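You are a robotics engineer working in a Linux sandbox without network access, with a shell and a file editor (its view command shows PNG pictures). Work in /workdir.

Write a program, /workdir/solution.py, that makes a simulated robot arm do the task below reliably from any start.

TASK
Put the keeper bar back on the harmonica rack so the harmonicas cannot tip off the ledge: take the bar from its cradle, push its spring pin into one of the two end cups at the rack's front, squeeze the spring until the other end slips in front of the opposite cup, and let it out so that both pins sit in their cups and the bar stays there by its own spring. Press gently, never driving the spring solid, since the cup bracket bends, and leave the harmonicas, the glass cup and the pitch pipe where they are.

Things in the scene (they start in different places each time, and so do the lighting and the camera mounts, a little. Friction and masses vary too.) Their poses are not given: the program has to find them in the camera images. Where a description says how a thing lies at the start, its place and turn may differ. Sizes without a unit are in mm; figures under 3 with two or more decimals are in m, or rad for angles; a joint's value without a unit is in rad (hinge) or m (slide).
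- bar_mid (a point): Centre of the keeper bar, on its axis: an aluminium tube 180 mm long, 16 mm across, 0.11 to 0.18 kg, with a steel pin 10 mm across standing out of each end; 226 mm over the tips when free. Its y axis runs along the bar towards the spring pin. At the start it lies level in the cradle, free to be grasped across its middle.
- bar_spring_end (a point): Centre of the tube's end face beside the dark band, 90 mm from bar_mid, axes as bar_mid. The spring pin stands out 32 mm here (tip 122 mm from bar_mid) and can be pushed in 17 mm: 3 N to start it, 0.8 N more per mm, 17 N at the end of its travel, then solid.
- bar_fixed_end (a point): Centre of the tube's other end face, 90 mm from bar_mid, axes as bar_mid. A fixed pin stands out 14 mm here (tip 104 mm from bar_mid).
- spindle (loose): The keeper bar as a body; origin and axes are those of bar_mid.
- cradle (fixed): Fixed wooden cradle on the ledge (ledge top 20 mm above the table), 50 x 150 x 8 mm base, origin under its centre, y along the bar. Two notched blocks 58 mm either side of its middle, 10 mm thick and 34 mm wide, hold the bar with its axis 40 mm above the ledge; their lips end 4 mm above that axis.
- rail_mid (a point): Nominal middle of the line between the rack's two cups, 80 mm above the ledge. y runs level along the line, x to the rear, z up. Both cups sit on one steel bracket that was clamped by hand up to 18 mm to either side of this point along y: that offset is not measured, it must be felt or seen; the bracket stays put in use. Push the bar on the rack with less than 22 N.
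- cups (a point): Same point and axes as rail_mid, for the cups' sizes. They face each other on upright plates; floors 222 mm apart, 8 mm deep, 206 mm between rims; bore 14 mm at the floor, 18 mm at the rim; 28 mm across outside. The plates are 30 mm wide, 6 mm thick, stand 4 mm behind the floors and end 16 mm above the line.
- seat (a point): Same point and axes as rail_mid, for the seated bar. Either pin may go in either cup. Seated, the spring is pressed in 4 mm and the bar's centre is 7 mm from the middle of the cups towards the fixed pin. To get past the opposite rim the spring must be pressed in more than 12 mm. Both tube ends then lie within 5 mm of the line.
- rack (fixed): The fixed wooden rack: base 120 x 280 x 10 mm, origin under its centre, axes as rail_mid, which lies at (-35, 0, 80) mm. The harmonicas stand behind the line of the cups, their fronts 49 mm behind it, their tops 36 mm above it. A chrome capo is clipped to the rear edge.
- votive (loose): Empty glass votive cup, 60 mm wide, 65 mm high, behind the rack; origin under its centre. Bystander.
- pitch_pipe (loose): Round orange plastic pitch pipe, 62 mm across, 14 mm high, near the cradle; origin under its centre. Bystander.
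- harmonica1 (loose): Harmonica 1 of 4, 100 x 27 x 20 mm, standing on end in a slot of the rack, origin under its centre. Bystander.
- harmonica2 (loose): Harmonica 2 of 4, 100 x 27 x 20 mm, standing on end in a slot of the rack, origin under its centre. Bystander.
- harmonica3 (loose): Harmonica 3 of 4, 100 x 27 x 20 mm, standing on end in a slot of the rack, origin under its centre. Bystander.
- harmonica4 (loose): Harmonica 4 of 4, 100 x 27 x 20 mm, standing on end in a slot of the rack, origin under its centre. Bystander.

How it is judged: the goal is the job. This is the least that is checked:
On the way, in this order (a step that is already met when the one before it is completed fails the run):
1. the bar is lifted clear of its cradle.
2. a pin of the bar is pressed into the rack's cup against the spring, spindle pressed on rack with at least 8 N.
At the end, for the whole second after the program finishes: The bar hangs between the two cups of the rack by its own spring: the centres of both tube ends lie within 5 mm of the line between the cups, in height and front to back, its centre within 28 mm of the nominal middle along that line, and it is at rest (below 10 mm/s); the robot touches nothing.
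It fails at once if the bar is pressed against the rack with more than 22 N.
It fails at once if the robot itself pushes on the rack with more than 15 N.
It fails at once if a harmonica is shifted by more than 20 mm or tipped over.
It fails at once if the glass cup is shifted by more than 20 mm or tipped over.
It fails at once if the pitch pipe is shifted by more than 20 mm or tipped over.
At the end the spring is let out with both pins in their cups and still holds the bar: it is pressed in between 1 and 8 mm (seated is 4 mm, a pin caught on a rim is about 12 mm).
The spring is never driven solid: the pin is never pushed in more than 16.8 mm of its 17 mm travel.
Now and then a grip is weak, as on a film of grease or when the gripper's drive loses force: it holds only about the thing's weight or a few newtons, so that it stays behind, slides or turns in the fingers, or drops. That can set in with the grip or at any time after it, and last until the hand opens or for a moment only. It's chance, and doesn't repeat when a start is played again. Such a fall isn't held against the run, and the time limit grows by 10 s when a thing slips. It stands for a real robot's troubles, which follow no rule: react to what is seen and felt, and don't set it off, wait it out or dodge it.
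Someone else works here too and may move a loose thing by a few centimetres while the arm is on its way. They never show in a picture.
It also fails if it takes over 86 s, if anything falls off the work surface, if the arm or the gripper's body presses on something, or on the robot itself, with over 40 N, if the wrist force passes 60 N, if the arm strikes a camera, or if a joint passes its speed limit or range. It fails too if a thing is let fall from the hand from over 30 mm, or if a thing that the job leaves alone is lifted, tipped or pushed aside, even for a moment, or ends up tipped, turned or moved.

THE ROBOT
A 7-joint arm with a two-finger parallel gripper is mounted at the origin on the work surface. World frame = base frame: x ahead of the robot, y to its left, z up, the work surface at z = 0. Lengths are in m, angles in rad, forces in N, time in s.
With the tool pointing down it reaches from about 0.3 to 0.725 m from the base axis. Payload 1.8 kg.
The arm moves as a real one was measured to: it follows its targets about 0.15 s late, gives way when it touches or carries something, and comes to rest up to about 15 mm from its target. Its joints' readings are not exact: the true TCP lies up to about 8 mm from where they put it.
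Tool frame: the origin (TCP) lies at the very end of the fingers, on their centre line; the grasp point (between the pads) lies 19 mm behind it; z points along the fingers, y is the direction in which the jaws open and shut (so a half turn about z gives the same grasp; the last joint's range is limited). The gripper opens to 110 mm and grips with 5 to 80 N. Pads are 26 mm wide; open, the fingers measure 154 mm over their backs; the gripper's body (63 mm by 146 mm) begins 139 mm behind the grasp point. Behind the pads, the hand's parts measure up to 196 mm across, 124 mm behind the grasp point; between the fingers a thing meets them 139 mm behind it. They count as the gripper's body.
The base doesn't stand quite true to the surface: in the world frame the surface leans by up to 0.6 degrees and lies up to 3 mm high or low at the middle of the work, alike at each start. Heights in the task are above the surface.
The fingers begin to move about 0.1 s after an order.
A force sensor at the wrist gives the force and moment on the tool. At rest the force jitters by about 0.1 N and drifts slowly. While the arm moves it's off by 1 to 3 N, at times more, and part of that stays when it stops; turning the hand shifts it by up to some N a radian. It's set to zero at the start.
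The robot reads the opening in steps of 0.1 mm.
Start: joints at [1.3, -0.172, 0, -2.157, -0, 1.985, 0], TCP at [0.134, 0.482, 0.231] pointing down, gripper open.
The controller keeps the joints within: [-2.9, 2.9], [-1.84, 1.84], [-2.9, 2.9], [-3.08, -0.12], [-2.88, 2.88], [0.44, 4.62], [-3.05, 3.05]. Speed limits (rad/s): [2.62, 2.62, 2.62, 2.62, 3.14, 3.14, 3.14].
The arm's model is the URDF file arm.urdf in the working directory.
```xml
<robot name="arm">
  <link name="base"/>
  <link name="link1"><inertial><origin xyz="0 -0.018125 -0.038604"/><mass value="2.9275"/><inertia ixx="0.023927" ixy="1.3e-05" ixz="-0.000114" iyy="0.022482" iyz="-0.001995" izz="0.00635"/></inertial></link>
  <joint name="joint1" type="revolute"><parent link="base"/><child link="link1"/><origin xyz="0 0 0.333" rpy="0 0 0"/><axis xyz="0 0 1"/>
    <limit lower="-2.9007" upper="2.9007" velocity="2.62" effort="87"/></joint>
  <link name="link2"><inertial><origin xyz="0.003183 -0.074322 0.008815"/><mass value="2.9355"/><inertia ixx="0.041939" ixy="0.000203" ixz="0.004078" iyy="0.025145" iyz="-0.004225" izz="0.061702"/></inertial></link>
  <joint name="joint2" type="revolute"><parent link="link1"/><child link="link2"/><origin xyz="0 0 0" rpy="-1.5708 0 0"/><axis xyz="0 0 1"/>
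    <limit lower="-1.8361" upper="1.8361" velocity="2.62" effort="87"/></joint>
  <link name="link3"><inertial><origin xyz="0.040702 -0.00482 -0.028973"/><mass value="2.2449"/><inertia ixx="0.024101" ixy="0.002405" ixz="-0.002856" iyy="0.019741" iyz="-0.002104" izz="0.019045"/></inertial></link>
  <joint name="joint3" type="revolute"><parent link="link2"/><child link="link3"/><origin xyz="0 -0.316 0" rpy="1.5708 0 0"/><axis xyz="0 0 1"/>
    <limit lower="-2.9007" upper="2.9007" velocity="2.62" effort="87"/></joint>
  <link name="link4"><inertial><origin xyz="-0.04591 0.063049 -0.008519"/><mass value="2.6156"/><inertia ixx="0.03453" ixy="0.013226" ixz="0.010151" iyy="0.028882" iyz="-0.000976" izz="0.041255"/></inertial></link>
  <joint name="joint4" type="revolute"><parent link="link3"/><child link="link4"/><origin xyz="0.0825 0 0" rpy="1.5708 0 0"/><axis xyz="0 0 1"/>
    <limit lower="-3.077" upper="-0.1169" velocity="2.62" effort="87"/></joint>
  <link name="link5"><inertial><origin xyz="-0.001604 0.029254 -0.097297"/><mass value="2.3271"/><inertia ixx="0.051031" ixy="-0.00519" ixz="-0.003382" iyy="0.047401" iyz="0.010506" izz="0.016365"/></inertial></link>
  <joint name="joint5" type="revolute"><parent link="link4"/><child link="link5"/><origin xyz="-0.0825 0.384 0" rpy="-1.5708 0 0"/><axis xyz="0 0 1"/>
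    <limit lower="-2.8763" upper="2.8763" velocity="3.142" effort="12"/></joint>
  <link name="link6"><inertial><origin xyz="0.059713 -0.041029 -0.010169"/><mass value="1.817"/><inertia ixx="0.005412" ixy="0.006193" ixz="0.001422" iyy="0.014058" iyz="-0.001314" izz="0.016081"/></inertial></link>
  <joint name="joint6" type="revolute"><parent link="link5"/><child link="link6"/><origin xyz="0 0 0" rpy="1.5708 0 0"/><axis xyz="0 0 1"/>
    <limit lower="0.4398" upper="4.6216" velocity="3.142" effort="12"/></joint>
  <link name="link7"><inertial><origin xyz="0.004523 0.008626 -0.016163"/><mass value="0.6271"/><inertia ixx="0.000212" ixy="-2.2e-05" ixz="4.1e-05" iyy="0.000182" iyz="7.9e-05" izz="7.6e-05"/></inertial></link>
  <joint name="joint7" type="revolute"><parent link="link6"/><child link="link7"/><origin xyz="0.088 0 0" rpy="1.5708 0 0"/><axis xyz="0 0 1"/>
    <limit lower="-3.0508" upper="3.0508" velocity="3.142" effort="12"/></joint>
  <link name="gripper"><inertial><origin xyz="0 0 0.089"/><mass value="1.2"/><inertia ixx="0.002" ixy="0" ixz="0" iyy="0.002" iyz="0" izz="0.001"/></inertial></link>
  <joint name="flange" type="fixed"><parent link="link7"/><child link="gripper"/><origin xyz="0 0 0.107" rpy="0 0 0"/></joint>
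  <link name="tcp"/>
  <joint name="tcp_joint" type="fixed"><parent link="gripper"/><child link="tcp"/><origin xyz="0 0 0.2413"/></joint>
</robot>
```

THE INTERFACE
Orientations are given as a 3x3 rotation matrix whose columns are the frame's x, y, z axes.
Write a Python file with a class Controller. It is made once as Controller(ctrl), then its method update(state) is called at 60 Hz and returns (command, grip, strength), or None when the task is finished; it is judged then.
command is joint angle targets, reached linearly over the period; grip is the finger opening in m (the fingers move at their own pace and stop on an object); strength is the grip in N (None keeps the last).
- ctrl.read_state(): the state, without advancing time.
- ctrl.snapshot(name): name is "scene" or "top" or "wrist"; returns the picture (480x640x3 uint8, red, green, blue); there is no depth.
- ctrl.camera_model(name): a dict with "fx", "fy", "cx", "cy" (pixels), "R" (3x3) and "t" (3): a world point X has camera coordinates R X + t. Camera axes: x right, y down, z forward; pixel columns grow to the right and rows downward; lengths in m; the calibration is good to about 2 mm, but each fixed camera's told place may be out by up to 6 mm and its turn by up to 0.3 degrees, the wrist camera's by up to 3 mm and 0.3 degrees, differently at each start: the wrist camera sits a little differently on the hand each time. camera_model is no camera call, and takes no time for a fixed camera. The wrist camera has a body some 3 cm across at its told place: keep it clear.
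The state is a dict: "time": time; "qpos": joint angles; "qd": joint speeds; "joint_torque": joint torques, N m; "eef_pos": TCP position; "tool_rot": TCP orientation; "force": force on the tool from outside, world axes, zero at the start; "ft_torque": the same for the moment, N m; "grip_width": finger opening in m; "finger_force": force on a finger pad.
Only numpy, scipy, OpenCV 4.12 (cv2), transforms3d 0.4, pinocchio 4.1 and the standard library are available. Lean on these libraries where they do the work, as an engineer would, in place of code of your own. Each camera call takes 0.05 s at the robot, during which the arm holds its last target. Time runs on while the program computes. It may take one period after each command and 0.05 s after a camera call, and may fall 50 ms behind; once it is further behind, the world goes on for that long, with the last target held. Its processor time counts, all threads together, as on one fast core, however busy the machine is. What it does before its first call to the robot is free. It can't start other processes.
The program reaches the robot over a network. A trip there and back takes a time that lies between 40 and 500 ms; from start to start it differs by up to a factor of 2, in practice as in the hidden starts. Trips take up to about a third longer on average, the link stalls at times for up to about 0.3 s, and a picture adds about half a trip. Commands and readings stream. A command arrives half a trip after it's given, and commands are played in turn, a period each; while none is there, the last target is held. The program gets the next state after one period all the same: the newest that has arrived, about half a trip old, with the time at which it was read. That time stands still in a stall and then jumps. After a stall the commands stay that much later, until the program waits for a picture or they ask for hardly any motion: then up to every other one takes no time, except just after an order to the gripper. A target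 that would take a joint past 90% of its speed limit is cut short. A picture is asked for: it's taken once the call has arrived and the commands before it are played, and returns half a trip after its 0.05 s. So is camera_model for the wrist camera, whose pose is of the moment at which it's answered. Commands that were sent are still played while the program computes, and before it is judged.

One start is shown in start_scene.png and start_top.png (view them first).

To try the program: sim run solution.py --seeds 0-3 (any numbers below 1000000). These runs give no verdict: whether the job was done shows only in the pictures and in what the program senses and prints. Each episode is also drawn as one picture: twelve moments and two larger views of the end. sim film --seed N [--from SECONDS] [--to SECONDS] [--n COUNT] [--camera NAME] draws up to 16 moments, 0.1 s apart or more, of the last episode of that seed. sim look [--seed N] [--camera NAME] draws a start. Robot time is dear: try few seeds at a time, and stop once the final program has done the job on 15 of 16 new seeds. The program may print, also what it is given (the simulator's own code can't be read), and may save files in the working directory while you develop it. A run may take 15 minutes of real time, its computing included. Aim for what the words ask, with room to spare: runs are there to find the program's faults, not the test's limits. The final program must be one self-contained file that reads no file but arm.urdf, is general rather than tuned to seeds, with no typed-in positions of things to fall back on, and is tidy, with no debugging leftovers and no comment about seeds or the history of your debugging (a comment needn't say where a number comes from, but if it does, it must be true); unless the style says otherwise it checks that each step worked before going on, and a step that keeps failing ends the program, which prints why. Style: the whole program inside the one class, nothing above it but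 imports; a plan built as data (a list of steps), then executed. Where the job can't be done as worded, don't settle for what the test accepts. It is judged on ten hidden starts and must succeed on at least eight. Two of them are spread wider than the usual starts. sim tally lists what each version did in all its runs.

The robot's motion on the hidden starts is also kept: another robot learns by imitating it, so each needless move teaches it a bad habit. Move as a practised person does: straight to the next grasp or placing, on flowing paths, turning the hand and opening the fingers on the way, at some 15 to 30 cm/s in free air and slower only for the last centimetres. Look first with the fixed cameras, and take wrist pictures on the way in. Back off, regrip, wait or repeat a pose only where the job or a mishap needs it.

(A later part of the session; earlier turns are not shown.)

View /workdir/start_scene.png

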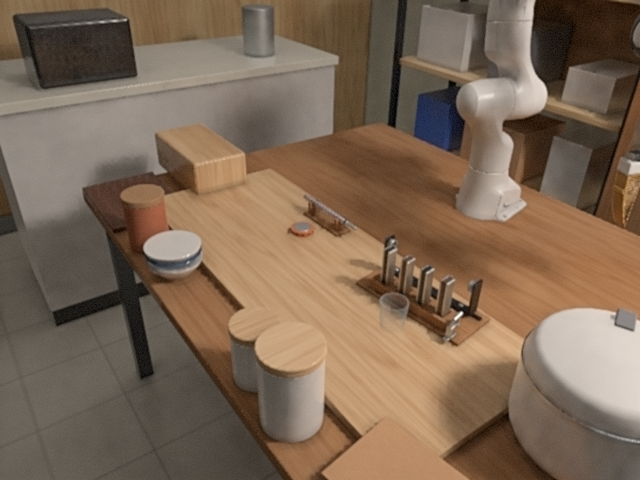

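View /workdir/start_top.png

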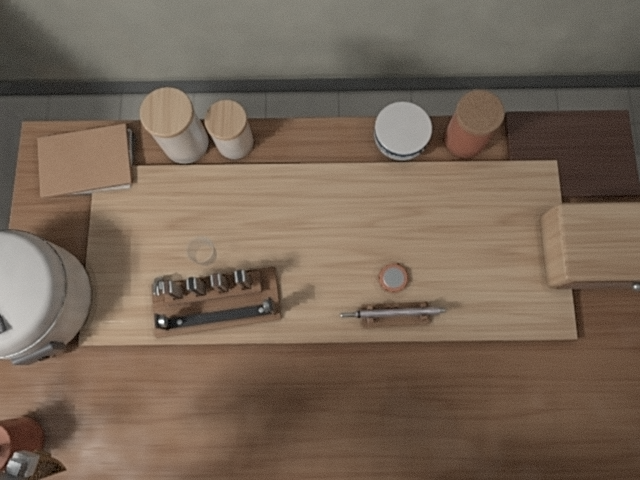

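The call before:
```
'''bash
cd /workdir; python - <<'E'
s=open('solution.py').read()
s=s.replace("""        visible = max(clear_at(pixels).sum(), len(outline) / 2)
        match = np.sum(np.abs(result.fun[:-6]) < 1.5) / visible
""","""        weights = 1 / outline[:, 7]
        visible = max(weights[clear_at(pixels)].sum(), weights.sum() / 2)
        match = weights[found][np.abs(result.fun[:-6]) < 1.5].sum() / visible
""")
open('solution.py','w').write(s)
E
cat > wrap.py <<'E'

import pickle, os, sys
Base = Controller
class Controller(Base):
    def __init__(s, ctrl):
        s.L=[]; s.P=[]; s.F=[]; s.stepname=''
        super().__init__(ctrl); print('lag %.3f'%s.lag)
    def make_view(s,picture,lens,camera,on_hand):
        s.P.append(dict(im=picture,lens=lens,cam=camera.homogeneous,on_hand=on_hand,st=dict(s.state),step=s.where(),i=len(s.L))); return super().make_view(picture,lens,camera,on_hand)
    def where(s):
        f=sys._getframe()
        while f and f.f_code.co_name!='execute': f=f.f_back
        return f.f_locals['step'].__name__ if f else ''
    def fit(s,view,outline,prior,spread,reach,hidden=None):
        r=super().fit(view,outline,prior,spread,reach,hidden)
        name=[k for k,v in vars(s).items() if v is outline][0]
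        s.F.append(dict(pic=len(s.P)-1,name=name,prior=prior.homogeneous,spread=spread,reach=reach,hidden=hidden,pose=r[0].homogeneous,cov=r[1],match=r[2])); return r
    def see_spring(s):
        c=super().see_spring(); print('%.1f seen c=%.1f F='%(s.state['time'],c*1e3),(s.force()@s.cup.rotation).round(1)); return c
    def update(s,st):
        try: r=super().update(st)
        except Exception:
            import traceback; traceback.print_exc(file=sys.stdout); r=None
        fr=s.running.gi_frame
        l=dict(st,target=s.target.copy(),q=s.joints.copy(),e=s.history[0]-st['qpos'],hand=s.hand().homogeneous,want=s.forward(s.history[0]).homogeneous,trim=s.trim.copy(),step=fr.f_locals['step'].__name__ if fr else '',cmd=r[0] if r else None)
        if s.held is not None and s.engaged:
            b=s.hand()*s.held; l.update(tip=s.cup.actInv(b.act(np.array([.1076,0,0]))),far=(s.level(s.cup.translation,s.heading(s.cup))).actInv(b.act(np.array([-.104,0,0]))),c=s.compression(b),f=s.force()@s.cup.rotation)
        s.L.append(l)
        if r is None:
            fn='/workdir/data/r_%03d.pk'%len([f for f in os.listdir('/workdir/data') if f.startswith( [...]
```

View /workdir/m.png

```text
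seed 0: ran (72.8 s, 1.26 s of it while the program computed)
  peaks (forces smoothed over 0.04 s; joint_speed as a share of its limit): {'wrist_N': 6.41, 'joint_speed': 0.32}
  printed:
    lag 0.220
    10.1 s, squeeze: the bar slides in the fingers
    24.0 s, squeeze: the bar slides in the fingers
    37.5 s, carry: the grip is weak
    48.9 s, squeeze: the bar slides in the fingers
    59.8 s, grasp: the grip is weak
    63.8 s, grasp: the grip is weak
    71.2 s, squeeze: the bar slides in the fingers
    Giving up: squeeze keeps failing (the bar slides in the fingers).
    /workdir/data/r_000.pk
seed 0 drawn, picture: /workdir/pics/film_7_0.png
1 run
[('reach_bar', 0.2), ('sight_bar', 4.6), ('grasp', 4.8), ('carry', 6.7), ('sight_cup', 9.6), ('squeeze', 9.7), ('back_out', 10.1), ('put_back', 13.4), ('sight_bar', 18.6), ('grasp', 18.7), ('carry', 20.6), ('sight_cup', 23.6), ('squeeze', 23.7), ('back_out', 24.0), ('put_back', 27.3), ('sight_bar', 32.7), ('grasp', 33.0), ('carry', 35.1), ('put_back', 37.8), ('sight_bar', 43.4), ('grasp', 43.5), ('carry', 45.5), ('sight_cup', 48.5), ('squeeze', 48.6), ('back_out', 48.9), ('put_back', 52.2), ('sight_bar', 57.4), ('grasp', 57.6), ('put_back', 59.6), ('sight_bar', 61.6), ('grasp', 61.7), ('put_back', 63.6), ('sight_bar', 65.6), ('grasp', 65.8), ('carry', 67.8), ('sight_cup', 70.8), ('squeeze', 70.9), ('', 71.2)]
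0.4 survey bracket_outline [544.3 268.7  97.   -0.   -0.1  73. ] d [-13.8   1.   -3.   -0.   -0.1   1. ] m 0.86 qd 0.002
0.4 survey bar_outline [ 608.2 -189.6   59.6   -0.    -0.   101.2] d [-0.5 -0.3 -0.4 -0.  -0.  -0.8] m 0.99 qd 0.002
5.0 sight_bar bar_outline [ 605.8 -191.    58.2    0.     0.   101.7] d [-0.9  2.6 -1.4  0.   0.   0.6] m 0.84 qd 0.008
6.9 grasp grip_outline [ 606.  -190.8   58.2    0.1    0.   101.7] d [ 0.2 -0.2 -0.   0.   0.  -0. ] m 0.88 qd 0.002
10.0 sight_cup grip_outline [455.5 174.4 152.1  -0.    0.5  65. ] d [-0.1 -0.1  0.1 -0.   0.5 -0. ] m 0.90 qd 0.009
10.0 sight_cup cup_outline [537.3 266.5  98.7   0.3  -0.1  73.6] d [-2.   4.2  0.4  0.3 -0.1  0.5] m 0.98 qd 0.009
18.9 sight_bar bar_outline [ 606.1 -190.6   58.     0.     0.   102. ] d [ 0.3 -0.4 -0.3  0.   0.   0.2] m 0.85 qd 0.002
20.8 grasp grip_outline [ 606.2 -190.6   58.     0.1    0.   101.8] d [-0.  -0.3  0.   0.  -0.  -0. ] m 0.91 qd 0.002
23.9 sight_cup grip_outline [451.4 173.4 153.7  -0.    0.3  65.6] d [-0.2 -0.1  0.1  0.   0.3  0. ] m 0.90 qd 0.002
23.9 sight_cup cup_outline [537.4 266.4  98.7   0.3  -0.2  73.6] d [-0.1 -0.1  0.5  0.3 -0.2  0. ] m 0.96 qd 0.002
33.4 sight_bar bar_outline [ 604.7 -190.8   58.1    0.     0.   101.9] d [ 0.4  1.  -0.1  0.   0.   0.2] m 0.87 qd 0.002
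35.3 grasp grip_outline [ 604.8 -190.9   58.1    0.1    0.   101.8] d [-0.1 -0.4 -0.   0.   0.  -0. ] m 0.85 qd 0.003
43.7 sight_bar bar_outline [ 605.6 -191.8   58.1    0.     0.   101.9] d [-0.7  0.4 -0.1  0.   0.   0.1] m 0.84 qd 0.002
45.8 grasp grip_outline [ 605.5 -191.9   58.1    0.1    0.   101.7] d [-0.  -0.3 -0.   0.   0.  -0. ] m 0.86 qd 0.003
48.8 sight_cup grip_outline [451.6 173.2 153.8  -0.    0.7  65.6] d [-0.1 -0.1  0.2 -0.   0.7 -0. ] m 0.90 qd 0.005
48.8 sight_cup cup_outline [537.3 266.4  98.8   0.3  -0.2  73.6] d [-0.   0.   0.5  0.3 -0.2  0. ] m 0.98 qd 0.005
58.0 sight_bar bar_outline [ 605.4 -191.    58.1    0.     0.   102.5] d [ 0.1  0.4 -0.1  0.   0.   0.8] m 0.85 qd 0.003
62.0 sight_bar bar_outline [ 605.3 -191.    58.1    0.     0.   102.5] d [-0.   0.1  0.   0.   0.  -0. ] m 0.85 qd 0.003
66.2 sight_bar bar_outline [ 605.1 -191.1   58.1    0.     0.   102.4] d [-0.   0.2  0.   0.   0.  -0. ] m 0.86 qd 0.003
68.1 grasp grip_outline [ 605.1 -191.1   58.1    0.1    0.   102.3] d [-0.  -0.3 -0.   0.   0.  -0.2] m 0.91 qd 0.002
71.2 sight_cup grip_outline [451.6 173.1 153.9  -0.    0.5  65.6] d [-0.1  0.   0.2 -0.   0.5 -0. ] m 0.90 qd 0.003
71.2 sight_cup cup_outline [537.4 266.5  98.6   0.3  -0.1  73.6] d [ 0.1 -0.   0.4  0.3 -0.1  0. ] m 0.98 qd 0.003
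10.09 back_ou c 9.6 exp 10.6 f [-0.  -0.   0.3] tip [36.8 53.1] far [68.  53.3] err [-0.1 -0.8 -0. ] [ 1.1  1.5  0.1  1.8  0.5 -0.6  0.7] 60
10.18 back_ou c 9.7 exp 10.8 f [ 0.1 -0.   0.3] tip [36.9 53.1] far [68.  53.3] err [-0.1 -0.6 -0.1] [ 0.8  1.2  0.1  1.6  0.5 -0.6  0.7] 60
10.26 back_ou c 9.8 exp 10.8 f [0.  0.1 0.3] tip [36.9 53.1] far [68.  53.3] err [-0.1 -0.6 -0.1] [ 0.7  1.   0.1  1.5  0.5 -0.6  0.7] 60
10.33 back_ou c 15.8 exp 15.7 f [-0.9 -0.6 -0.6] tip [36.3 56.1] far [67.6 53.9] err [2.2 5.2 1.7] [-4.  -0.8 -0.2 -3.5 -9.1 -6.4  0.7] 60
10.43 back_ou c 27.0 exp 16.6 f [1.5 0.4 1.7] tip [34.2 61.2] far [64.5 55. ] err [ 7.8 15.5  5.3] [-10.4  -5.1  -4.8 -13.2 -19.2 -20.3   0.2] 60
10.50 back_ou c 31.9 exp 16.6 f [1.1 0.1 1.9] tip [31.2 61.7] far [61.1 53.5] err [11.2 19.7  6.5] [-12.   -7.1  -7.8 -15.9 -21.5 -31.1  -1.7] 60
10.59 back_ou c 32.7 exp 16.6 f [ 0.5 -0.1  0.7] tip [28.  57.7] far [58.3 49. ] err [12.6 20.2  5. ] [-12.1 -10.9  -7.8 -15.  -21.5 -38.7  -4. ] 60
10.67 back_ou c 32.0 exp 16.6 f [-0.  -0.5  0.7] tip [26.1 53.8] far [56.7 45.3] err [12.2 19.6  3.9] [-11.4 -11.7  -7.8 -13.3 -21.5 -40.   -4.8] 60
10.75 back_ou c 31.2 exp 16.6 f [-0.3  0.   0.7] tip [24.2 50.3] far [54.9 41.9] err [11.9 18.9  3.2] [-10.6 -11.7  -7.7 -11.6 -21.6 -40.9  -4.8] 60
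10.84 back_ou c 30.0 exp 16.6 f [-0.6  0.4 -0.3] tip [23.2 46.9] far [54. 39.] err [10.6 18.   2.8] [-10.1 -10.3  -7.5  -9.7 -21.6 -38.5  -4.6] 60
10.93 back_ou c 28.7 exp 16.6 f [ 0.1 -0.5  0.3] tip [23.4 43.9] far [54.1 36.7] err [ 8.2 17.2  2.8] [-10.3  -7.2  -7.5  -7.8 -21.6 -32.1  -4.7] 60
11.00 back_ou c 27.6 exp 16.6 f [-0.1  0.2 -0.1] tip [23.4 41.4] far [54.  34.9] err [ 6.1 16.8  3.4] [-10.9  -3.5  -7.5  -6.3 -21.6 -25.8  -5. ] 60
11.09 back_ou c 27.5 exp 16.6 f [-0.4  0.4  0.3] tip [21.8 39.2] far [52.3 33.1] err [ 5.7 16.7  4.2] [-10.9  -3.7  -7.5  -9.7 -21.7 -19.6  -4.6] 60
11.18 back_ou c 28.7 exp 16.6 f [0.2 0.7 0.4] tip [18.  37.5] far [48.3 30.8] err [ 8.  17.3  4.9] [-10.6  -5.5  -7.5 -12.7 -21.7 -22.8  -4.1] 60
11.26 back_ou c 29.8 exp 16.6 f [-0.2  0.   0.7] tip [14.2 34.9] far [44.4 27.3] err [10.3 17.8  4.6] [-10.1  -8.2  -7.5 -13.6 -21.7 -29.8  -3.4] 60
11.34 back_ou c 30.0 exp 16.6 f [0.2 0.1 0.1] tip [11.6 31.2] far [41.8 23.6] err [11.  17.8  3.6] [ -9.7 -10.6  -7.5 -13.4 -21.7 -33.3  -2.8] 60
11.43 back_ou c 29.9 exp 16.6 f [-0.4 -0.2 -0.4] tip [ 9.8 27.7] far [39.8 20.1] err [11.  17.7  2.9] [ -9.7 -11.8  -7.5 -13.  -21.8 -34.6  -2.4] 60
11.51 back_ou c 29.9 exp 16.6 f [ 0.1 -0.  -0.2] tip [ 8.  24.8] far [37.9 17.3] err [10.9 17.8  2.7] [ -9.8 -11.9  -7.5 -12.8 -21.8 -34.7  -2.2] 60
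11.59 back_ou c 29.9 exp 16.6 f [0.3 0.2 0.5] tip [ 6.2 22.4] far [36.  14.8] err [10.9 17.8  3. ] [-10.  -11.2  -7.5 -12.8 -21.8 -34.1  -2.1] 60
11.68 back_ou c 29.7 exp 16.6 f [0.  0.6 1.4] tip [ 4.8 19.9] far [34.4 12.5] err [10.4 17.7  3.3] [-10.1 -10.3  -7.5 -13.3 -21.9 -31.3  -1.7] 60
11.76 back_ou c 29.7 exp 16.6 f [-0.5  1.6  3. ] tip [ 4.2 17.8] far [33.2 10.8] err [ 9.4 17.9  4.2] [-11.1  -8.6  -7.5 -14.6 -21.9 -25.5  -0. ] 60
11.83 back_ou c 29.6 exp 16.6 f [-0.4  2.6  3.9] tip [ 3.9 16.4] far [32.2  9.7] err [ 8.2 18.2  5.6] [-12.2  -4.8  -7.5 -14.6 -21.9 -19.7   1.5] 60
11.93 back_ou c 29.6 exp 16.6 f [-0.9  3.5  5.5] tip [ 3.2 14.8] far [30.6  8.2] err [ 7.3 18.3  6.9] [-13.   -1.   -7.5 -13.7 -22.  -16.3   4.5] 60
12.00 back_ou c 29.5 exp 16.6 f [-0.2  4.2  5.5] tip [ 2.8 13.4] far [29.4  6.8] err [ 6.4 18.6  8. ] [-14.2   3.2  -7.5 -11.7 -22.  -14.2   6.7] 60
12.09 back_ou c 29.1 exp 16.6 f [3.2 4.8 6.1] tip [ 2.4 12.5] far [28.2  5.7] err [ 6.7 19.8  8.7] [-16.2   3.6  -7.5 -12.8 -22.  -14.    8.3] 60
12.18 back_ou c 27.2 exp 16.6 f [3.8 2.7 5.8] tip [ 2.1 12.4] far [27.8  5.4] err [ 7.7 21.2  8.8] [-18.4   1.3  -7.5 -16.  -22.  -14.4   6.3] 60
12.26 back_ou c 20.9 exp 16.6 f [3.9 0.8 5. ] tip [ 0.9 11.8] far [28.1  5.2] err [ 8.1 18.9  8.4] [-14.7   0.3  -7.3 -16.8 -21.6 -12.3   3.1] 60
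12.34 back_ou c 9.2 exp 10.4 f [ 2.5 -0.1  5. ] tip [-1.   8.9] far [27.9  4. ] err [ 7.5 11.2  6.4] [ -6.8   0.1  -4.2 -12.9 -15.2  -9.6   1.8] 60
12.43 back_ou c -2.2 exp 0.0 f [1.2 0.  4.3] tip [-2.   6.1] far [28.2  2.8] err [6.2 4.  4.4] [  0.2   0.7  -0.5  -8.  -10.   -7.1   2.8] 60
12.51 back_ou c -9.8 exp 0.0 f [ 0.6 -0.   0.5] tip [-1.5  4.7] far [29.2  2.4] err [5.  0.7 3.5] [ 2.9  1.5  0.6 -5.3 -5.6 -4.7  1.2] 60
12.58 back_ou c -15.8 exp 0.0 f [-0.  -0.  -0.2] tip [1.1 1.3] far [32.   0.6] err [ 2.4 -0.7  0.8] [ 2.  -0.7  0.6 -2.1  0.1 -3.1 -4.1] 60
12.68 back_ou c -20.0 exp 0.0 f [-0.7 -0.3 -1.6] tip [ 4.6 -0.6] far [35.4 -0.2] err [ 0.2 -1.4 -2.3] [ 1.1 -4.3  0.6  1.3  2.7 -4.8 -6.4] 60
12.76 back_ou c -21.3 exp 0.0 f [-0.3 -0.  -0.8] tip [8.7 3. ] far [39.   3.9] err [ 0.  -1.6 -3.5] [ 2.2 -8.  -0.2 -0.1  3.1 -4.1 -4.2] 60
12.84 back_ou c -21.2 exp 0.0 f [-0.2  0.5  0.3] tip [13.5 10.5] far [43.2 11.5] err [ 0.3 -1.7 -2.7] [ 2.5 -8.1 -0.2 -3.   3.2 -0.  -1.4] 60
12.92 back_ou c -20.1 exp 0.0 f [-0.9 -0.   0.1] tip [17.5 17.6] far [47.1 18.6] err [ 0.6 -2.1 -2.1] [ 3.5 -7.5 -0.2 -3.8  3.3  1.1 -0. ] 60
13.01 back_ou c -16.4 exp 0.0 f [-0.9 -0.4  0.5] tip [22.3 25.1] far [51.8 26. ] err [-0.  -1.9 -0.7] [ 2.5 -2.5 -0.2 -1.6  3.2  2.6 -0.7] 60
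13.09 back_ou c -11.8 exp 0.0 f [ 0.4 -0.1  0.1] tip [26.7 30.8] far [56.1 31.6] err [-0.6 -1.6 -0.9] [ 1.8 -0.7 -0.2  1.2  2.9  0.8 -0.9] 60
13.18 back_ou c -7.0 exp 0.0 f [0.2 0.1 0.4] tip [30.7 36.5] far [60.  37.3] err [-0.8 -1.4 -1.1] [ 1.3 -0.2 -0.2  2.2  2.5 -0.1 -1. ] 60
13.26 back_ou c -2.1 exp 0.0 f [0.3 0.2 0.2] tip [34.2 42.4] far [63.6 43.1] err [-0.6 -1.2 -1. ] [ 1.3 -0.3 -0.2  2.2  2.  -0.7 -0.7] 60
13.34 back_ou c 5.5 exp 7.4 f [-0.7 -0.3  0.2] tip [36.9 49.7] far [66.3 48.7] err [ 1.3  1.6 -0.3] [-0.4 -0.9 -0.2  1.2 -3.4 -7.4  0.4] 60
23.99 back_ou c 7.7 exp 9.2 f [0.1 0.1 0. ] tip [41.5 54.8] far [70.5 55. ] err [-0.2 -0.5 -0. ] [ 0.8  1.4 -0.3  1.7  0.4 -0.7  1.2] 60
24.06 back_ou c 7.7 exp 9.2 f [ 0.1  0.1 -0.1] tip [41.4 54.8] far [70.5 55. ] err [-0.2 -0.4 -0. ] [ 0.8  1.3 -0.3  1.6  0.4 -0.7  1.2] 60
24.06 back_ou c 7.7 exp 9.2 f [ 0.1  0.1 -0.1] tip [41.4 54.8] far [70.5 55. ] err [-0.2 -0.4 -0. ] [ 0.8  1.3 -0.3  1.6  0.4 -0.7  1.2] 60
24.06 back_ou c 7.7 exp 9.2 f [ 0.1  0.1 -0.1] tip [41.4 54.8] far [70.5 55. ] err [-0.2 -0.4 -0. ] [ 0.7  1.3 -0.3  1.6  0.4 -0.6  1.2] 60
24.33 back_ou c 20.2 exp 16.6 f [0.7 0.2 1.1] tip [41.4 61.2] far [69.6 57.6] err [ 3.6 11.6  5. ] [-11.7  -2.7  -1.1 -13.3 -14.8  -3.5   0.8] 60
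24.42 back_ou c 23.5 exp 16.6 f [0.9 0.2 0.8] tip [41.6 62.5] far [69.2 58.2] err [ 3.4 15.2  7.7] [-17.   -0.1  -1.4 -17.5 -17.4   0.8  -0.8] 60
24.50 back_ou c 23.7 exp 16.6 f [-0.5  0.6 -0.1] tip [41.5 61.9] far [69.2 57.7] err [ 1.7 15.9  9.8] [-19.5   6.   -1.4 -16.6 -17.6   6.8  -3.2] 60
24.58 back_ou c 25.1 exp 16.6 f [0.4 0.5 1.1] tip [39.1 61.3] far [66.9 56.2] err [ 2.5 17.2 11.4] [-21.3  10.2  -1.4 -14.8 -17.6   3.1  -5.6] 60
24.66 back_ou c 26.3 exp 16.6 f [0.8 0.3 0.7] tip [35.2 59.7] far [63.5 53.5] err [ 4.6 17.9 11.9] [-21.4  11.4  -1.4 -12.9 -17.7  -5.3  -7.9] 60
24.75 back_ou c 26.3 exp 16.6 f [-0.1  0.2 -0.1] tip [31.4 56.2] far [60.4 49.4] err [ 6.1 17.7 10.8] [-19.9   9.4  -1.4 -10.9 -17.7 -12.8  -9.6] 60
24.83 back_ou c 25.9 exp 16.6 f [ 0.4 -0.1 -0.2] tip [29.2 53. ] far [58.5 46.1] err [ 6.  17.3 10.2] [-19.4   9.7  -1.4  -8.9 -17.7 -14.9 -10.2] 60
24.92 back_ou c 25.6 exp 16.6 f [ 0.3 -0.   0. ] tip [27.6 50.2] far [57.  43.3] err [ 5.5 17.1 10.1] [-19.4  11.3  -1.4  -6.7 -17.7 -15.5 -10.9] 60
25.00 back_ou c 25.3 exp 16.6 f [-0.1  0.2  0.1] tip [26.1 47.6] far [55.6 40.7] err [ 5.  16.9 10.2] [-19.5  13.5  -1.4  -4.4 -17.8 -15.7 -11.5] 60
25.08 back_ou c 24.9 exp 16.6 f [ 0.4  0.  -0.2] tip [24.5 45. ] far [54.2 38.1] err [ 4.4 16.7 10.3] [-19.6  15.6  -1.4  -2.1 -17.8 -16.1 -11.8] 60
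25.17 back_ou c 24.4 exp 16.6 f [-0.   0.1  0.1] tip [23.  42.2] far [52.7 35.3] err [ 3.9 16.4 10.2] [-19.4  17.2  -1.4   0.2 -17.8 -16.7 -11.7] 60
25.24 back_ou c 24.2 exp 16.6 f [-0.4 -0.3  0.3] tip [21.4 39.7] far [51.1 33. ] err [ 3.4 16.3 10.5] [-19.5  18.6  -1.4   0.7 -17.8 -15.  -11.5] 60
25.33 back_ou c 24.2 exp 16.6 f [0.  0.4 0.2] tip [19.  36.9] far [48.7 30.4] err [ 3.8 16.2 10.5] [-19.   17.   -1.4  -1.3 -17.9 -13.6 -10.6] 60
25.42 back_ou c 24.2 exp 16.6 f [0.6 0.1 0.3] tip [16.9 34.2] far [46.4 27.8] err [ 4.  16.1 10.5] [-18.8  15.9  -1.4  -2.8 -17.9 -12.2  -9.8] 60
25.49 back_ou c 24.2 exp 16.6 f [ 0.6 -0.4  0.3] tip [15.  31.6] far [44.5 25.3] err [ 3.9 16.1 10.6] [-18.8  16.   -1.4  -3.2 -17.9 -10.9  -9.2] 60
25.58 back_ou c 24.1 exp 16.6 f [ 0.1 -0.6 -0.2] tip [12.9 28.3] far [42.2 22.1] err [ 4.  15.9 10. ] [-18.4  14.5  -1.4  -3.5 -17.9 -11.4  -8. ] 60
25.67 back_ou c 24.0 exp 16.6 f [0.1 0.3 0.3] tip [11.1 25.4] far [40.2 19.2] err [ 4.  15.8  9.9] [-18.3  14.5  -1.4  -3.1 -18.  -11.6  -7.1] 60
25.74 back_ou c 23.9 exp 16.6 f [0.3 0.2 0.6] tip [ 9.4 22.9] far [38.5 16.8] err [ 3.7 15.8 10.1] [-18.6  15.6  -1.4  -2.3 -18.  -11.2  -6.6] 60
25.83 back_ou c 23.9 exp 16.6 f [0.  0.  0.8] tip [ 7.4 20.1] far [36.2 13.9] err [ 3.9 15.7  9.9] [-18.3  15.2  -1.4  -2.2 -18.  -11.7  -5.4] 60
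25.91 back_ou c 24.0 exp 16.6 f [-0.   0.8  1.7] tip [ 5.8 18. ] far [34.4 11.8] err [ 3.6 15.8 10.5] [-18.7  16.9  -1.4  -1.8 -18.1 -10.5  -4.1] 60
26.00 back_ou c 24.1 exp 16.6 f [-0.4  1.5  2.9] tip [ 4.2 16. ] far [32.2  9.9] err [ 3.8 16.1 11.1] [-19.1  17.3  -1.4  -2.9 -18.1  -8.9  -1.8] 60
26.08 back_ou c 24.1 exp 16.6 f [-0.6  2.1  4.1] tip [ 2.9 14.6] far [30.3  8.4] err [ 5.  17.6 11.1] [-21.1  13.2  -1.4  -8.3 -18.1  -7.7  -1.3] 60
26.17 back_ou c 24.1 exp 16.6 f [-0.6  2.6  4.4] tip [ 1.8 13. ] far [28.7  6.9] err [ 7.6 20.6  9.9] [-25.    2.   -1.4 -19.1 -18.1  -7.9  -2.4] 60
26.25 back_ou c 23.9 exp 16.6 f [0.6 2.4 4.6] tip [ 0.7 11.5] far [27.2  5.4] err [10.5 23.8  8.4] [-29.3 -10.1  -1.4 -30.1 -18.   -9.3  -4.4] 60
26.33 back_ou c 22.8 exp 16.6 f [2.4 1.1 5.1] tip [-0.9 11.4] far [25.5  4.9] err [13.5 26.1  8.1] [-32.1 -18.2  -1.4 -38.9 -18.  -11.1  -7.1] 60
26.42 back_ou c 19.0 exp 16.6 f [ 2.9 -0.5  5.2] tip [-2.5 11. ] far [24.6  4.4] err [15.4 25.9  7.7] [-31.  -22.6  -1.4 -42.9 -18.  -12.2  -9.3] 60
26.50 back_ou c 10.7 exp 11.6 f [ 2.9 -0.3  5.3] tip [-3.   9.2] far [25.1  3.5] err [14.7 21.8  6.3] [-25.2 -23.1  -1.4 -40.5 -15.8 -10.4  -9.6] 60
26.58 back_ou c 0.8 exp 3.6 f [ 0.9 -0.2  4.5] tip [-2.8  6.9] far [26.1  2.4] err [13.3 15.6  3.8] [-16.4 -22.9  -1.3 -34.4 -11.8 -10.5  -7.2] 60
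26.67 back_ou c -6.2 exp 0.0 f [-0.2 -0.7  4.9] tip [-2.   6.1] far [27.4  2.3] err [13.6 10.2 -0.4] [ -6.8 -29.2  -1.3 -29.8 -10.4 -18.1  -0.7] 60
26.75 back_ou c -13.4 exp 0.0 f [-0.9 -0.  -0.1] tip [0.3 3.5] far [29.6  1.3] err [13.8  2.8 -8.7] [  4.7 -42.8  -1.3 -23.1  -3.3 -32.5   6.4] 60
26.83 back_ou c -18.8 exp 0.0 f [-0.9  0.5 -1.8] tip [4.1 0.7] far [33.4 -0. ] err [ 12.7  -3.3 -17.4] [ 14.6 -56.8  -1.3 -15.7   0.3 -45.9  14. ] 60
26.92 back_ou c -21.5 exp 0.0 f [ 0.4  0.2 -1.7] tip [8.9 2.8] far [37.9  3.2] err [ 10.6  -8.5 -20.9] [ 23.9 -58.6  -1.9  -8.6   1.3 -47.4  23.4] 60
< truncated lines 115-448 >
...r [ 5.9 17.6  4.9] [-16.5  -4.6  -1.2 -12.  -25.6 -19.1  -4.8] [ 0.7  0.4 -1.2] 9.2 60
52.62 put_bac [449.4 130.6 141.4] err [-0.  16.6  1.9] [-25.5 -13.7   1.8 -20.5 -17.6   5.9 -30.8] [ 0.4  0.7 -1.3] 9.2 60
52.76 put_bac [447.8 101.5 143.6] err [ 0.3 22.  -1.6] [-42.7 -29.4   1.8 -29.5  -4.6   6.1 -79.6] [ 1.   1.9 -2.3] 9.2 60
52.89 put_bac [446.2  72.2 145.8] err [ 0.5 26.6 -2.7] [ -54.9  -31.9    1.8  -28.3   -2.4    2.1 -100. ] [ 0.5 -0.2 -1.2] 9.2 60
53.02 put_bac [445.2  43.2 147.9] err [ 0.4 27.2 -2.1] [ -58.   -25.2    1.8  -21.7   -2.4    0.2 -100.5] [ 0.2 -0.2 -1.9] 9.2 60
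53.16 put_bac [449.6  15.9 148.7] err [ 0.3 27.6 -1.7] [ -60.3  -18.8    1.8  -15.3   -2.6   -0.8 -101.1] [ 0.1  0.1 -0.8] 9.2 60
53.29 put_bac [463.3  -8.5 147.3] err [-2.  27.  -1.3] [ -60.4   -5.5    1.8   -2.7   -2.9   -0.5 -100.2] [-0.3 -0.6 -2.1] 9.2 60
53.42 put_bac [481.1 -31.6 144.9] err [-10.6  24.4   0.4] [-54.5  28.7   1.8  27.3  -3.3   3.3 -93.6] [-0.8  0.4 -1.3] 9.2 60
53.56 put_bac [499.2 -54.6 142.5] err [-19.6  22.1   2.3] [-46.8  61.    1.8  57.1  -3.3   6.1 -85.4] [-1.4 -0.6 -2.2] 9.2 60
53.69 put_bac [517.2 -77.6 140.1] err [-19.6  22.2   3.3] [-43.1  64.6   1.8  61.6  -3.6   4.5 -81.3] [-0.   1.4 -1.6] 9.2 60
53.83 put_bac [ 535.2 -100.7  137.7] err [-18.5  22.3   2.7] [-40.1  61.9   1.8  63.8  -3.8  -0.2 -78. ] [-1.4 -0.5 -2.3] 9.2 60
53.95 put_bac [ 553.2 -123.7  135.3] err [-18.9  23.6   2.2] [-39.3  65.4   1.8  73.2  -3.9  -7.1 -79.8] [-0.6  0.1 -1.9] 9.2 60
54.09 put_bac [ 571.2 -146.7  132.9] err [-17.6  22.2   1.8] [-34.1  62.7   1.8  74.6  -3.9 -11.9 -71.7] [-0.2 -0.3 -1.5] 9.2 60
54.23 put_bac [ 588.7 -169.2  130. ] err [-17.7  22.2   2.1] [-31.6  64.9   1.8  80.3  -3.9 -15.2 -69.1] [-0.9  0.3 -1.5] 9.2 60
54.36 put_bac [ 601.4 -185.4  122.4] err [-17.8  22.2   2.2] [-29.2  67.1   1.8  86.5  -3.8 -19.  -66.6] [-1.   0.5 -2.1] 9.2 60
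54.49 put_bac [ 605.4 -190.6  106.5] err [-15.8  19.6   4. ] [-24.1  63.6   1.8  79.9  -3.6 -15.6 -56.8] [-1.5 -0.1 -2.1] 9.2 60
54.62 put_bac [ 605.5 -190.7   87.1] err [-8.1  9.8 11.2] [-11.8  42.6   1.8  32.1  -3.   11.2 -26.8] [-0.6 -2.  -0.3] 9.2 60
54.76 put_bac [ 605.4 -190.6   72.7] err [-3.4  2.  17.2] [ -2.3  23.8   1.8 -13.2  -2.5  45.   -2.7] [-1.5 -0.7 -0.7] 9.2 60
54.88 put_bac [ 605.4 -190.6   67.8] err [-0.6  0.5 18.1] [ -1.3  16.5   1.5 -27.2  -2.1  52.8  -0.3] [-1.  -1.  -1.3] 9.2 60
55.02 put_bac [ 605.4 -190.6   67.5] err [0.5 0.1 7.4] [ -1.2   2.9   1.4 -17.9  -1.9  27.4  -0.5] [-2.2  0.1 -2.8] 9.2 60
55.16 put_bac [ 605.4 -190.6   66.4] err [-1.1  0.5 -1. ] [-1.1 -4.5  1.4 -6.  -1.8  9.  -0.6] [-1.9 -0.4 -3.1] 9.2 60
55.28 put_bac [ 605.4 -190.6   60.8] err [-0.9  0.5 -1.4] [-1.1 -4.5  1.4 -4.4 -1.8  6.1 -0.6] [-1.6 -0.1 -1.6] 9.2 60
55.42 put_bac [ 605.4 -190.6   54.1] err [-0.8  0.4  1.8] [-1.1  0.1  1.4 -6.4 -1.9 12.2 -0.6] [-1.7 -0.  -1.3] 9.2 60
55.56 put_bac [ 605.4 -190.6   47.5] err [-0.8  0.4  5.3] [-1.1  6.2  1.4 -6.6 -1.9 17.4 -0.5] [-1.7 -0.3 -1.7] 9.2 60
55.69 put_bac [ 605.4 -190.6   42.9] err [-0.8  0.4  5.3] [-1.1  7.2  1.4 -4.7 -1.7 15.3 -0.5] [-1.8 -0.2 -1.5] 9.2 60
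55.82 put_bac [ 605.4 -190.6   42.5] err [-0.6  0.2  5.1] [-1.1  7.3  1.4 -3.7 -1.4 13.4 -0.5] [-1.9  0.2 -1.8] 9.2 60
55.96 put_bac [ 605.4 -190.6   42.5] err [-0.4  0.1  0.5] [-1.1  0.7  1.4 -0.8 -0.9  2.9 -0.5] [-2.2 -0.1 -2.4] 9.2 60
56.09 put_bac [ 605.4 -190.6   42.5] err [-0.2  0.  -0.2] [-1.1 -0.4  1.4 -0.5 -0.8  1.  -0.5] [-2.8  0.2  1.4] 9.2 60
56.22 put_bac [ 605.4 -190.6   42.5] err [-0.2  0.  -0.2] [-1.1 -0.4  1.4 -0.5 -0.8  1.  -0.5] [-2.8  0.4  1.4] 9.2 60
56.36 put_bac [ 605.4 -190.6   42.5] err [-0.2  0.  -0.2] [-1.1 -0.4  1.4 -0.5 -0.8  1.  -0.5] [-2.7  0.3  1.5] 9.2 60
56.49 put_bac [ 605.4 -190.6   43.3] err [-0.3  0.  -0.2] [-1.1 -0.4  1.3 -0.4 -0.8  1.  -0.5] [-1.8 -0.1  0.1] 41.5 0
56.62 put_bac [ 605.4 -190.6   50.9] err [-0.3  0.  -0.3] [-1.1 -0.6  1.3 -0.4 -0.8  0.9 -0.5] [-1.6 -0.   0. ] 58.7 0
56.76 put_bac [ 605.4 -190.6   67.6] err [-0.3  0.  -3.6] [-1.1 -5.5  1.3  1.3 -0.7 -5.8 -0.5] [-1.7 -0.1  0.1] 60.0 0
56.89 put_bac [ 605.4 -190.6   87.5] err [  0.6  -0.1 -14. ] [ -1.1 -20.8   1.2   7.8  -0.6 -30.1  -0.5] [-2.   0.1 -1.1] 60.0 0
57.02 put_bac [ 605.6 -190.8  106.7] err [  1.5  -0.4 -20.9] [ -1.1 -30.5   1.1  12.6  -0.5 -46.2  -0.5] [-2.2  0.5 -0.8] 60.0 0
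57.16 put_bac [ 605.8 -191.   119.5] err [  1.7  -0.4 -20.3] [ -1.1 -27.9   1.1  14.3  -0.9 -45.2  -0.1] [-1.8  0.6  0.1] 60.0 0
57.29 put_bac [ 605.8 -191.   123.1] err [  1.2  -0.1 -16.4] [ -1.  -20.6   1.1  14.4  -1.5 -36.8   0.6] [-1.2 -0.8  1. ] 60.0 0
57.42 sight_b [ 605.8 -191.   123.2] err [ 0.8 -0.  -7.7] [ -0.9  -9.7   1.1   6.7  -1.6 -17.3   0.9] [-1.4 -0.   1.1] 60.0 0
57.56 sight_b [ 605.8 -191.   123.2] err [ 0.7 -0.  -1.9] [-0.9 -3.6  1.1 -0.  -1.6 -4.   1. ] [-1.8 -0.1  0.9] 60.0 0
58.08 grasp [ 605.8 -191.   123.2] err [ 0.8 -0.  -1.3] [-0.9 -3.1  1.1 -0.9 -1.6 -2.8  1. ] [-1.8  0.1 -0.1] 60.0 0
58.21 grasp [ 605.8 -191.   121.2] err [ 0.8 -0.  -1.3] [-0.9 -3.1  1.1 -0.9 -1.6 -2.8  1. ] [-1.8 -0.1 -0.1] 60.0 0
58.35 grasp [ 605.7 -191.   110.6] err [ 0.7 -0.  -1. ] [-0.9 -2.7  1.1 -1.2 -1.6 -2.   0.9] [-1.5 -0.   0.4] 60.0 0
58.48 grasp [ 605.6 -191.    91.3] err [-0.6  0.4  1.3] [-0.9  0.9  1.1 -2.8 -1.6  6.5 -0.4] [-1.7 -0.1  1.6] 60.0 0
58.62 grasp [ 605.4 -191.    72. ] err [-0.8  0.2  1.7] [-1.   1.9  1.1 -2.5 -0.5  7.  -1.1] [-2.   0.4  1.5] 60.0 0
58.75 grasp [ 605.4 -191.    58.2] err [-0.8  0.1  0.4] [-1.   0.1  1.1 -1.7  0.1  4.9 -1. ] [-2.1 -0.5  0.1] 60.0 0
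58.88 grasp [ 605.4 -191.    49.1] err [-0.7  0.1 -0.4] [-1.  -1.6  1.1 -2.1 -0.1  4.  -0.8] [-1.3 -0.3 -0.9] 60.0 0
59.01 grasp [ 605.4 -191.    44. ] err [-0.6  0.1  0.6] [-1.  -0.4  1.1 -3.2 -0.2  6.4 -0.9] [-1.9  0.1  0.3] 60.0 0
59.15 grasp [ 605.4 -191.    42.9] err [-0.6  0.1  0.4] [-1.  -0.5  1.1 -2.7 -0.3  5.7 -0.8] [-1.7 -0.2 -0.1] 60.0 0
59.28 grasp [ 605.4 -191.    42.9] err [-0.6  0.1  0.1] [-1.  -0.7  1.1 -2.2 -0.4  4.6 -0.8] [-1.8  0.2 -0.2] 60.0 0
59.42 grasp [ 605.4 -191.    42.9] err [-0.5  0.1  0.1] [-1.  -0.7  1.1 -2.  -0.4  3.8 -0.8] [-1.8  0.1  0. ] 60.0 0
59.54 grasp [ 605.4 -191.    42.9] err [-0.4  0.  -0. ] [-1.  -0.7  1.1 -1.6 -0.4  2.9 -0.8] [-1.8 -0.1  0.1] 30.9 0
59.90 put_bac [ 605.4 -191.    42.9] err [-0.3  0.  -0.1] [-1.  -0.7  1.1 -1.3 -0.4  2.2 -0.8] [-1.8  0.   0.3] 14.2 5
60.03 put_bac [ 605.4 -190.9   42.8] err [-0.2 -0.  -0.1] [-1.  -0.7  1.1 -1.2 -0.4  2.  -0.8] [-2.2  0.2  0.2] 14.4 5
60.17 put_bac [ 605.4 -190.9   42.8] err [-0.2 -0.1 -0. ] [-1.  -0.5  1.1 -1.1 -0.   1.8 -1.1] [-2.2  0.2  0.2] 14.4 5
60.30 put_bac [ 605.4 -190.9   42.8] err [-0.2 -0.1  0. ] [-1.1 -0.4  1.1 -1.   0.4  1.7 -1.3] [-2.2  0.4  0.2] 14.4 5
60.43 put_bac [ 605.4 -190.9   42.8] err [-0.2 -0.1  0. ] [-1.1 -0.4  1.1 -0.9  0.4  1.7 -1.3] [-2.   0.2  0.4] 14.4 5
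60.57 put_bac [ 605.4 -190.9   42.8] err [-0.1 -0.2 -0.1] [-1.  -0.4  1.1 -0.5  0.4  0.7 -1.3] [-1.7 -0.  -0.1] 50.1 0
60.70 put_bac [ 605.4 -190.9   44.7] err [-0.1 -0.2 -0.1] [-0.9 -0.4  1.1 -0.4  0.4  0.4 -1.3] [-1.6 -0.1  0. ] 59.5 0
60.83 put_bac [ 605.4 -190.9   54.7] err [-0.1 -0.3 -0.4] [-0.9 -0.8  1.1 -0.3  0.4 -0.3 -1.3] [-1.7 -0.1 -0.1] 60.0 0
60.97 put_bac [ 605.4 -190.9   72.8] err [ 0.8 -0.6 -2.2] [-0.9 -3.8  1.1  1.   0.4 -7.3 -1.3] [-1.5  0.1 -1.3] 60.0 0
61.10 put_bac [ 605.4 -190.9   92.8] err [ 1.4 -0.8 -2.8] [-0.9 -5.7  1.1 -0.1  0.6 -8.8 -1.4] [-1.5  0.1 -0.9] 60.0 0
61.23 put_bac [ 605.4 -190.9  111. ] err [ 1.4 -0.8 -1.6] [-0.9 -4.1  1.1 -1.2  0.8 -5.9 -1.5] [-1.3 -0.  -0.1] 60.0 0
61.37 put_bac [ 605.4 -191.   121.2] err [ 0.9 -0.7 -1.1] [-0.8 -2.7  1.1 -0.6  0.7 -3.9 -1.4] [-1.7  0.2  0.5] 60.0 0
61.50 put_bac [ 605.4 -191.   123.1] err [ 0.5 -0.6 -0.8] [-0.7 -2.   1.1 -0.7  0.6 -2.2 -1.3] [-2.  -0.5  1.6] 60.0 0
61.63 sight_b [ 605.4 -191.   123.1] err [ 0.4 -0.6 -0.8] [-0.7 -2.2  1.1 -1.   0.5 -1.6 -1.2] [-1.8  0.1  0.5] 60.0 0
62.10 grasp [ 605.4 -191.   123. ] err [ 0.3 -0.5 -0.9] [-0.7 -2.2  1.1 -0.8  0.5 -1.6 -1.2] [-1.7  0.1 -0.2] 60.0 0
62.23 grasp [ 605.4 -191.   119.5] err [ 0.3 -0.5 -0.9] [-0.7 -2.2  1.1 -0.8  0.5 -1.6 -1.2] [-1.7  0.1 -0.1] 60.0 0
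62.37 grasp [ 605.3 -191.   106.2] err [ 0.1 -0.4 -0.2] [-0.7 -1.3  1.1 -1.3  0.5  0.4 -1.2] [-1.3  0.   0.6] 60.0 0
62.50 grasp [ 605.3 -191.    86. ] err [-1.1 -0.   1.8] [-0.7  2.2  1.1 -2.3  0.4  7.5 -1. ] [-1.5  0.2  1.9] 60.0 0
62.63 grasp [ 605.3 -191.    67.9] err [-1.1  0.   1.7] [-0.8  2.4  1.1 -1.7  0.3  7.  -0.7] [-2.   0.1  0.8] 60.0 0
62.77 grasp [ 605.3 -191.    55.6] err [-1.   0.1  0.1] [-0.9 -0.1  1.1 -1.2  0.   4.6 -0.3] [-1.  -0.8 -0.2] 60.0 0
62.90 grasp [ 605.3 -191.    47.3] err [-0.8  0.1 -0.3] [-0.9 -1.4  1.1 -2.1 -0.1  4.4 -0.1] [-1.7  0.3 -0.3] 60.0 0
63.03 grasp [ 605.3 -191.    43.4] err [-0.8  0.1  0.3] [-0.9 -0.5  1.1 -2.8 -0.3  6.   0. ] [-2.3 -0.3  0.4] 60.0 0
63.17 grasp [ 605.3 -191.    42.9] err [-0.8  0.1  0.4] [-0.9 -0.2  1.1 -2.3 -0.3  5.6  0.1] [-1.7  0.1 -0. ] 60.0 0
63.30 grasp [ 605.3 -191.    42.9] err [-0.7  0.1  0.1] [-0.9 -0.5  1.1 -1.9 -0.4  4.4  0.1] [-1.5  0.1 -0.3] 60.0 0
63.43 grasp [ 605.3 -191.    42.9] err [-0.5  0.   0.1] [-0.9 -0.5  1.1 -1.7 -0.4  3.6  0.1] [-1.8  0.1  0.2] 58.4 0
63.57 grasp [ 605.3 -191.    42.9] err [-0.4  0.  -0. ] [-0.9 -0.5  1.1 -1.2 -0.4  2.6  0.1] [-1.3  0.2 -0.4] 15.0 2
63.92 put_bac [ 605.3 -191.    42.9] err [-0.4  0.  -0.1] [-0.9 -0.5  1.1 -1.1 -0.4  2.3  0.1] [-2.  -0.   0.5] 11.6 28
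64.06 put_bac [ 605.3 -190.9   42.8] err [-0.3 -0.  -0.1] [-0.9 -0.5  1.1 -1.1 -0.4  2.1  0.1] [-2.3  0.1  0.5] 11.6 28
64.19 put_bac [ 605.3 -190.9   42.8] err [-0.3 -0.1 -0. ] [-1.  -0.4  1.1 -0.9  0.1  1.9 -0.3] [-2.3 -0.   0.5] 11.6 28
64.33 put_bac [ 605.3 -190.9   42.8] err [-0.3 -0.1  0. ] [-1.1 -0.3  1.1 -0.8  0.4  1.7 -0.6] [-2.4  0.   0.5] 11.6 28
64.46 put_bac [ 605.3 -190.9   42.8] err [-0.3 -0.1 -0. ] [-1.1 -0.3  1.1 -0.8  0.4  1.7 -0.6] [-2.2 -0.   0.4] 13.3 8
64.59 put_bac [ 605.3 -190.9   42.9] err [-0.1 -0.2  0.1] [-1.  -0.3  1.1 -0.8  0.4  1.1 -0.6] [-1.8 -0.   0.1] 52.0 0
64.72 put_bac [ 605.3 -190.9   45.4] err [-0.  -0.2  0.1] [-1.  -0.3  1.1 -0.8  0.4  0.9 -0.6] [-1.8  0.   0.1] 59.5 0
64.86 put_bac [ 605.3 -190.9   56.6] err [ 0.  -0.2 -0.4] [-1.  -1.   1.1 -0.5  0.4 -0.3 -0.6] [-1.8 -0.1 -0.2] 60.0 0
64.98 put_bac [ 605.3 -190.9   75.3] err [ 0.9 -0.5 -3. ] [-1.  -5.1  1.1  1.3  0.5 -9.  -0.6] [-2.   0.2 -1.2] 60.0 0
65.12 put_bac [ 605.3 -191.    95.3] err [ 1.5 -0.7 -2.9] [-1.  -5.9  1.1 -0.2  0.7 -8.8 -0.7] [-2.1 -0.2 -0.7] 60.0 0
65.26 put_bac [ 605.3 -191.   112.9] err [ 1.4 -0.8 -1.6] [-1.  -4.1  1.1 -1.2  0.8 -5.7 -0.7] [-2.3 -0.7  0.4] 60.0 0
65.39 put_bac [ 605.3 -191.   121.7] err [ 0.9 -0.6 -1.1] [-0.9 -2.8  1.1 -0.6  0.7 -3.8 -0.6] [-1.5  0.3 -0.2] 60.0 0
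65.53 put_bac [ 605.3 -191.   123.1] err [ 0.5 -0.5 -0.8] [-0.9 -2.   1.1 -0.8  0.6 -2.1 -0.5] [-1.3 -0.3  1.5] 60.0 0
65.57 sight_b [ 605.3 -191.   123.1] err [ 0.5 -0.5 -2.8] [-0.8 -4.2  1.1  1.4  0.5 -6.2 -0.5] [-1.8 -0.1  1.5] 60.0 0
65.79 sight_b [ 605.3 -191.   123.1] err [ 0.3 -0.4 -1.2] [-0.8 -2.7  1.1 -0.8  0.5 -1.7 -0.5] [-1.7 -0.1 -0.1] 60.0 0
66.38 grasp [ 605.3 -191.   122.9] err [ 0.3 -0.4 -0.9] [-0.8 -2.1  1.1 -0.8  0.5 -1.5 -0.5] [-1.7 -0.   0.1] 60.0 0
66.51 grasp [ 605.3 -191.   118.4] err [ 0.3 -0.4 -0.9] [-0.8 -2.1  1.1 -0.8  0.5 -1.5 -0.5] [-1.7 -0.2  0. ] 60.0 0
66.64 grasp [ 605.2 -191.   103.8] err [-0.2 -0.3 -0. ] [-0.8 -0.8  1.1 -1.3  0.5  1.6 -0.4] [-1.5 -0.2  1. ] 60.0 0
66.78 grasp [ 605.2 -191.1   83.5] err [-1.1  0.   1.6] [-0.9  1.7  1.1 -2.5  0.4  7.5 -0.3] [-1.7 -0.3  1.2] 60.0 0
66.90 grasp [ 605.1 -191.1   66.1] err [-0.9  0.1  2.8] [-0.9  3.1  1.1 -3.7  0.2  9.9 -0.1] [-1.8  0.6  0.8] 60.0 0
67.04 grasp [ 605.1 -191.1   54.4] err [-0.8  0.2  0. ] [-1.  -0.7  1.1 -2.1  0.   5.   0.2] [-1.7 -0.  -0.9] 60.0 0
67.17 grasp [ 605.1 -191.1   46.6] err [-0.7  0.2 -0.2] [-1.1 -1.5  1.1 -2.8 -0.1  5.   0.4] [-1.4  0.2 -0.5] 60.0 0
67.31 grasp [ 605.1 -191.1   43.3] err [-0.7  0.2  0.4] [-1.1 -0.6  1.1 -3.2 -0.3  6.3  0.5] [-1.7 -0.3 -0. ] 60.0 0
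67.44 grasp [ 605.1 -191.1   42.9] err [-0.7  0.2  0.3] [-1.  -0.5  1.1 -2.6 -0.3  5.6  0.5] [-1.7  0.  -0.3] 60.0 0
67.58 grasp [ 605.1 -191.1   42.9] err [-0.6  0.1  0.1] [-1.  -0.7  1.1 -2.2 -0.4  4.5  0.6] [-1.8 -0.   0.1] 60.0 0
67.71 grasp [ 605.1 -191.1   42.9] err [-0.4  0.1  0.1] [-1.  -0.7  1.1 -1.9 -0.4  3.6  0.6] [-1.8  0.   0.1] 55.2 0
67.84 carry [ 605.1 -191.1   42.9] err [-0.3  0.  -0.1] [-0.9 -0.7  1.1 -1.4 -0.4  2.4  0.6] [-1.9  0.3  0.3] 10.8 53
68.20 carry [ 605.1 -191.1   43.2] err [-0.3  0.  -0.1] [-0.9 -0.7  1.1 -1.4 -0.4  2.3  0.6] [-2.   0.2  0.5] 9.2 60
68.33 carry [ 605.1 -191.1   46.5] err [-0.3 -0.  -0. ] [-0.9 -0.7  1.1 -1.3 -0.4  2.2  0.6] [-2.2  0.2 -0. ] 9.2 60
68.47 carry [ 605.1 -191.1   57.1] err [-0.1 -0.1 -0.9] [-0.9 -1.9  1.1 -0.7 -0.4 -0.3  0.6] [-1.9  0.2 -1.9] 9.2 60
68.60 carry [ 605.1 -191.1   76.7] err [ 0.9 -0.4 -2.8] [-0.9 -5.1  1.1  0.6 -0.3 -7.9  0.5] [-1.7 -0.4 -3.2] 9.2 60
68.73 carry [ 603.3 -188.8  101.1] err [ 1.5 -0.6 -3.5] [-0.9 -7.   1.1 -0.3 -0.1 -9.3  0.4] [-1.6  0.6 -3.3] 9.2 60
68.87 carry [ 594.4 -177.4  120. ] err [ 1.6 -0.9 -2.5] [-0.4 -6.3  0.9 -2.   0.2 -6.7  1.7] [-1.4  0.4 -1.9] 9.2 60
68.99 carry [ 576.3 -154.2  128.9] err [ 2.5 -2.8 -2.3] [  2.6 -10.8   0.2  -9.6   0.6  -2.5   7.8] [-1.  -1.  -0.6] 9.2 60
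69.13 carry [ 553.8 -125.4  132.9] err [ 2.9 -2.5 -0.4] [  2.8 -11.2  -0.  -15.2  -0.4   4.9   7.6] [-1.  -1.6 -0.1] 9.2 60
69.27 carry [531.  -96.1 136.4] err [ 1.1 -1.1 -1.4] [  2.  -12.4  -0.  -15.2  -1.4  10.9   6.5] [-2.5  0.6 -1.8] 9.2 60
69.40 carry [508.1 -66.8 140. ] err [ 1.3 -0.8 -1.7] [  1.6 -11.7  -0.  -12.   -1.7   6.6   5.2] [-1.5 -0.  -2. ] 9.2 60
69.53 carry [485.2 -37.5 143.5] err [ 1.2 -1.1 -1.2] [  2.6 -10.2  -0.  -10.4  -1.9   5.9   5.7] [-1.8  0.2 -1.5] 9.2 60
69.67 carry [463.8  -8.2 146.7] err [ 0.8 -1.2 -0.8] [ 3.2 -8.4 -0.  -8.9 -2.1  5.8  6.1] [ 0.3  0.4 -1.1] 9.2 60
69.80 carry [449.6  21.  148.2] err [ 0.5 -1.1 -0.5] [ 3.4 -6.5 -0.  -6.7 -2.3  4.8  6.2] [-0.9 -0.3 -1.7] 9.2 60
69.93 carry [445.4  50.3 147.4] err [ 0.2 -1.2 -0.3] [ 3.5 -2.4 -0.  -2.1 -1.7  1.3  5.7] [-1.1  1.1 -0.7] 9.2 60
70.07 carry [446.4  79.5 145.4] err [-0.8 -1.4  0.1] [ 3.4  2.4 -0.   2.  -1.   0.9  4.9] [-0.5 -0.1 -2.2] 9.2 60
70.19 carry [448.  108.7 143.3] err [-1.9 -3.6  0.4] [ 7.5  7.9 -0.   6.9 -0.4  1.  11.4] [ 0.3 -0.3 -1.1] 9.2 60
70.33 carry [449.6 137.4 141.2] err [-1.7 -2.   0.4] [ 3.6  7.8 -0.   7.4  0.1 -0.6  4.7] [-0.8  0.4 -1.5] 9.2 60
70.47 carry [450.9 160.5 139.5] err [-1.  -2.   0.5] [ 3.5  6.3 -0.   5.7  0.5 -0.7  4.5] [ 0.1  1.5 -1.3] 9.2 60
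70.60 carry [451.5 171.8 138.7] err [-0.7 -1.4  0.3] [ 2.1  4.5 -0.   4.4  0.7 -1.   2.4] [ 1.2  0.5 -1.4] 9.2 60
70.73 carry [451.7 174.  138.5] err [-0.5 -0.4  0. ] [ 0.   2.5 -0.   2.8  0.9 -1.  -0.5] [ 0.5  2.  -2.3] 9.2 60
70.87 sight_c [451.7 174.1 138.5] err [-0.4 -0.4 -0. ] [ 0.1  1.7 -0.   2.1  0.9 -0.7 -0.2] [ 0.7  0.5 -1.8] 9.2 60
```

```text
read_image /workdir/m.png failed: ret.returncode=1, ret.stderr=b'convert: the picture is 1840x4500 pixels; each side may be at most 4096\n'
```

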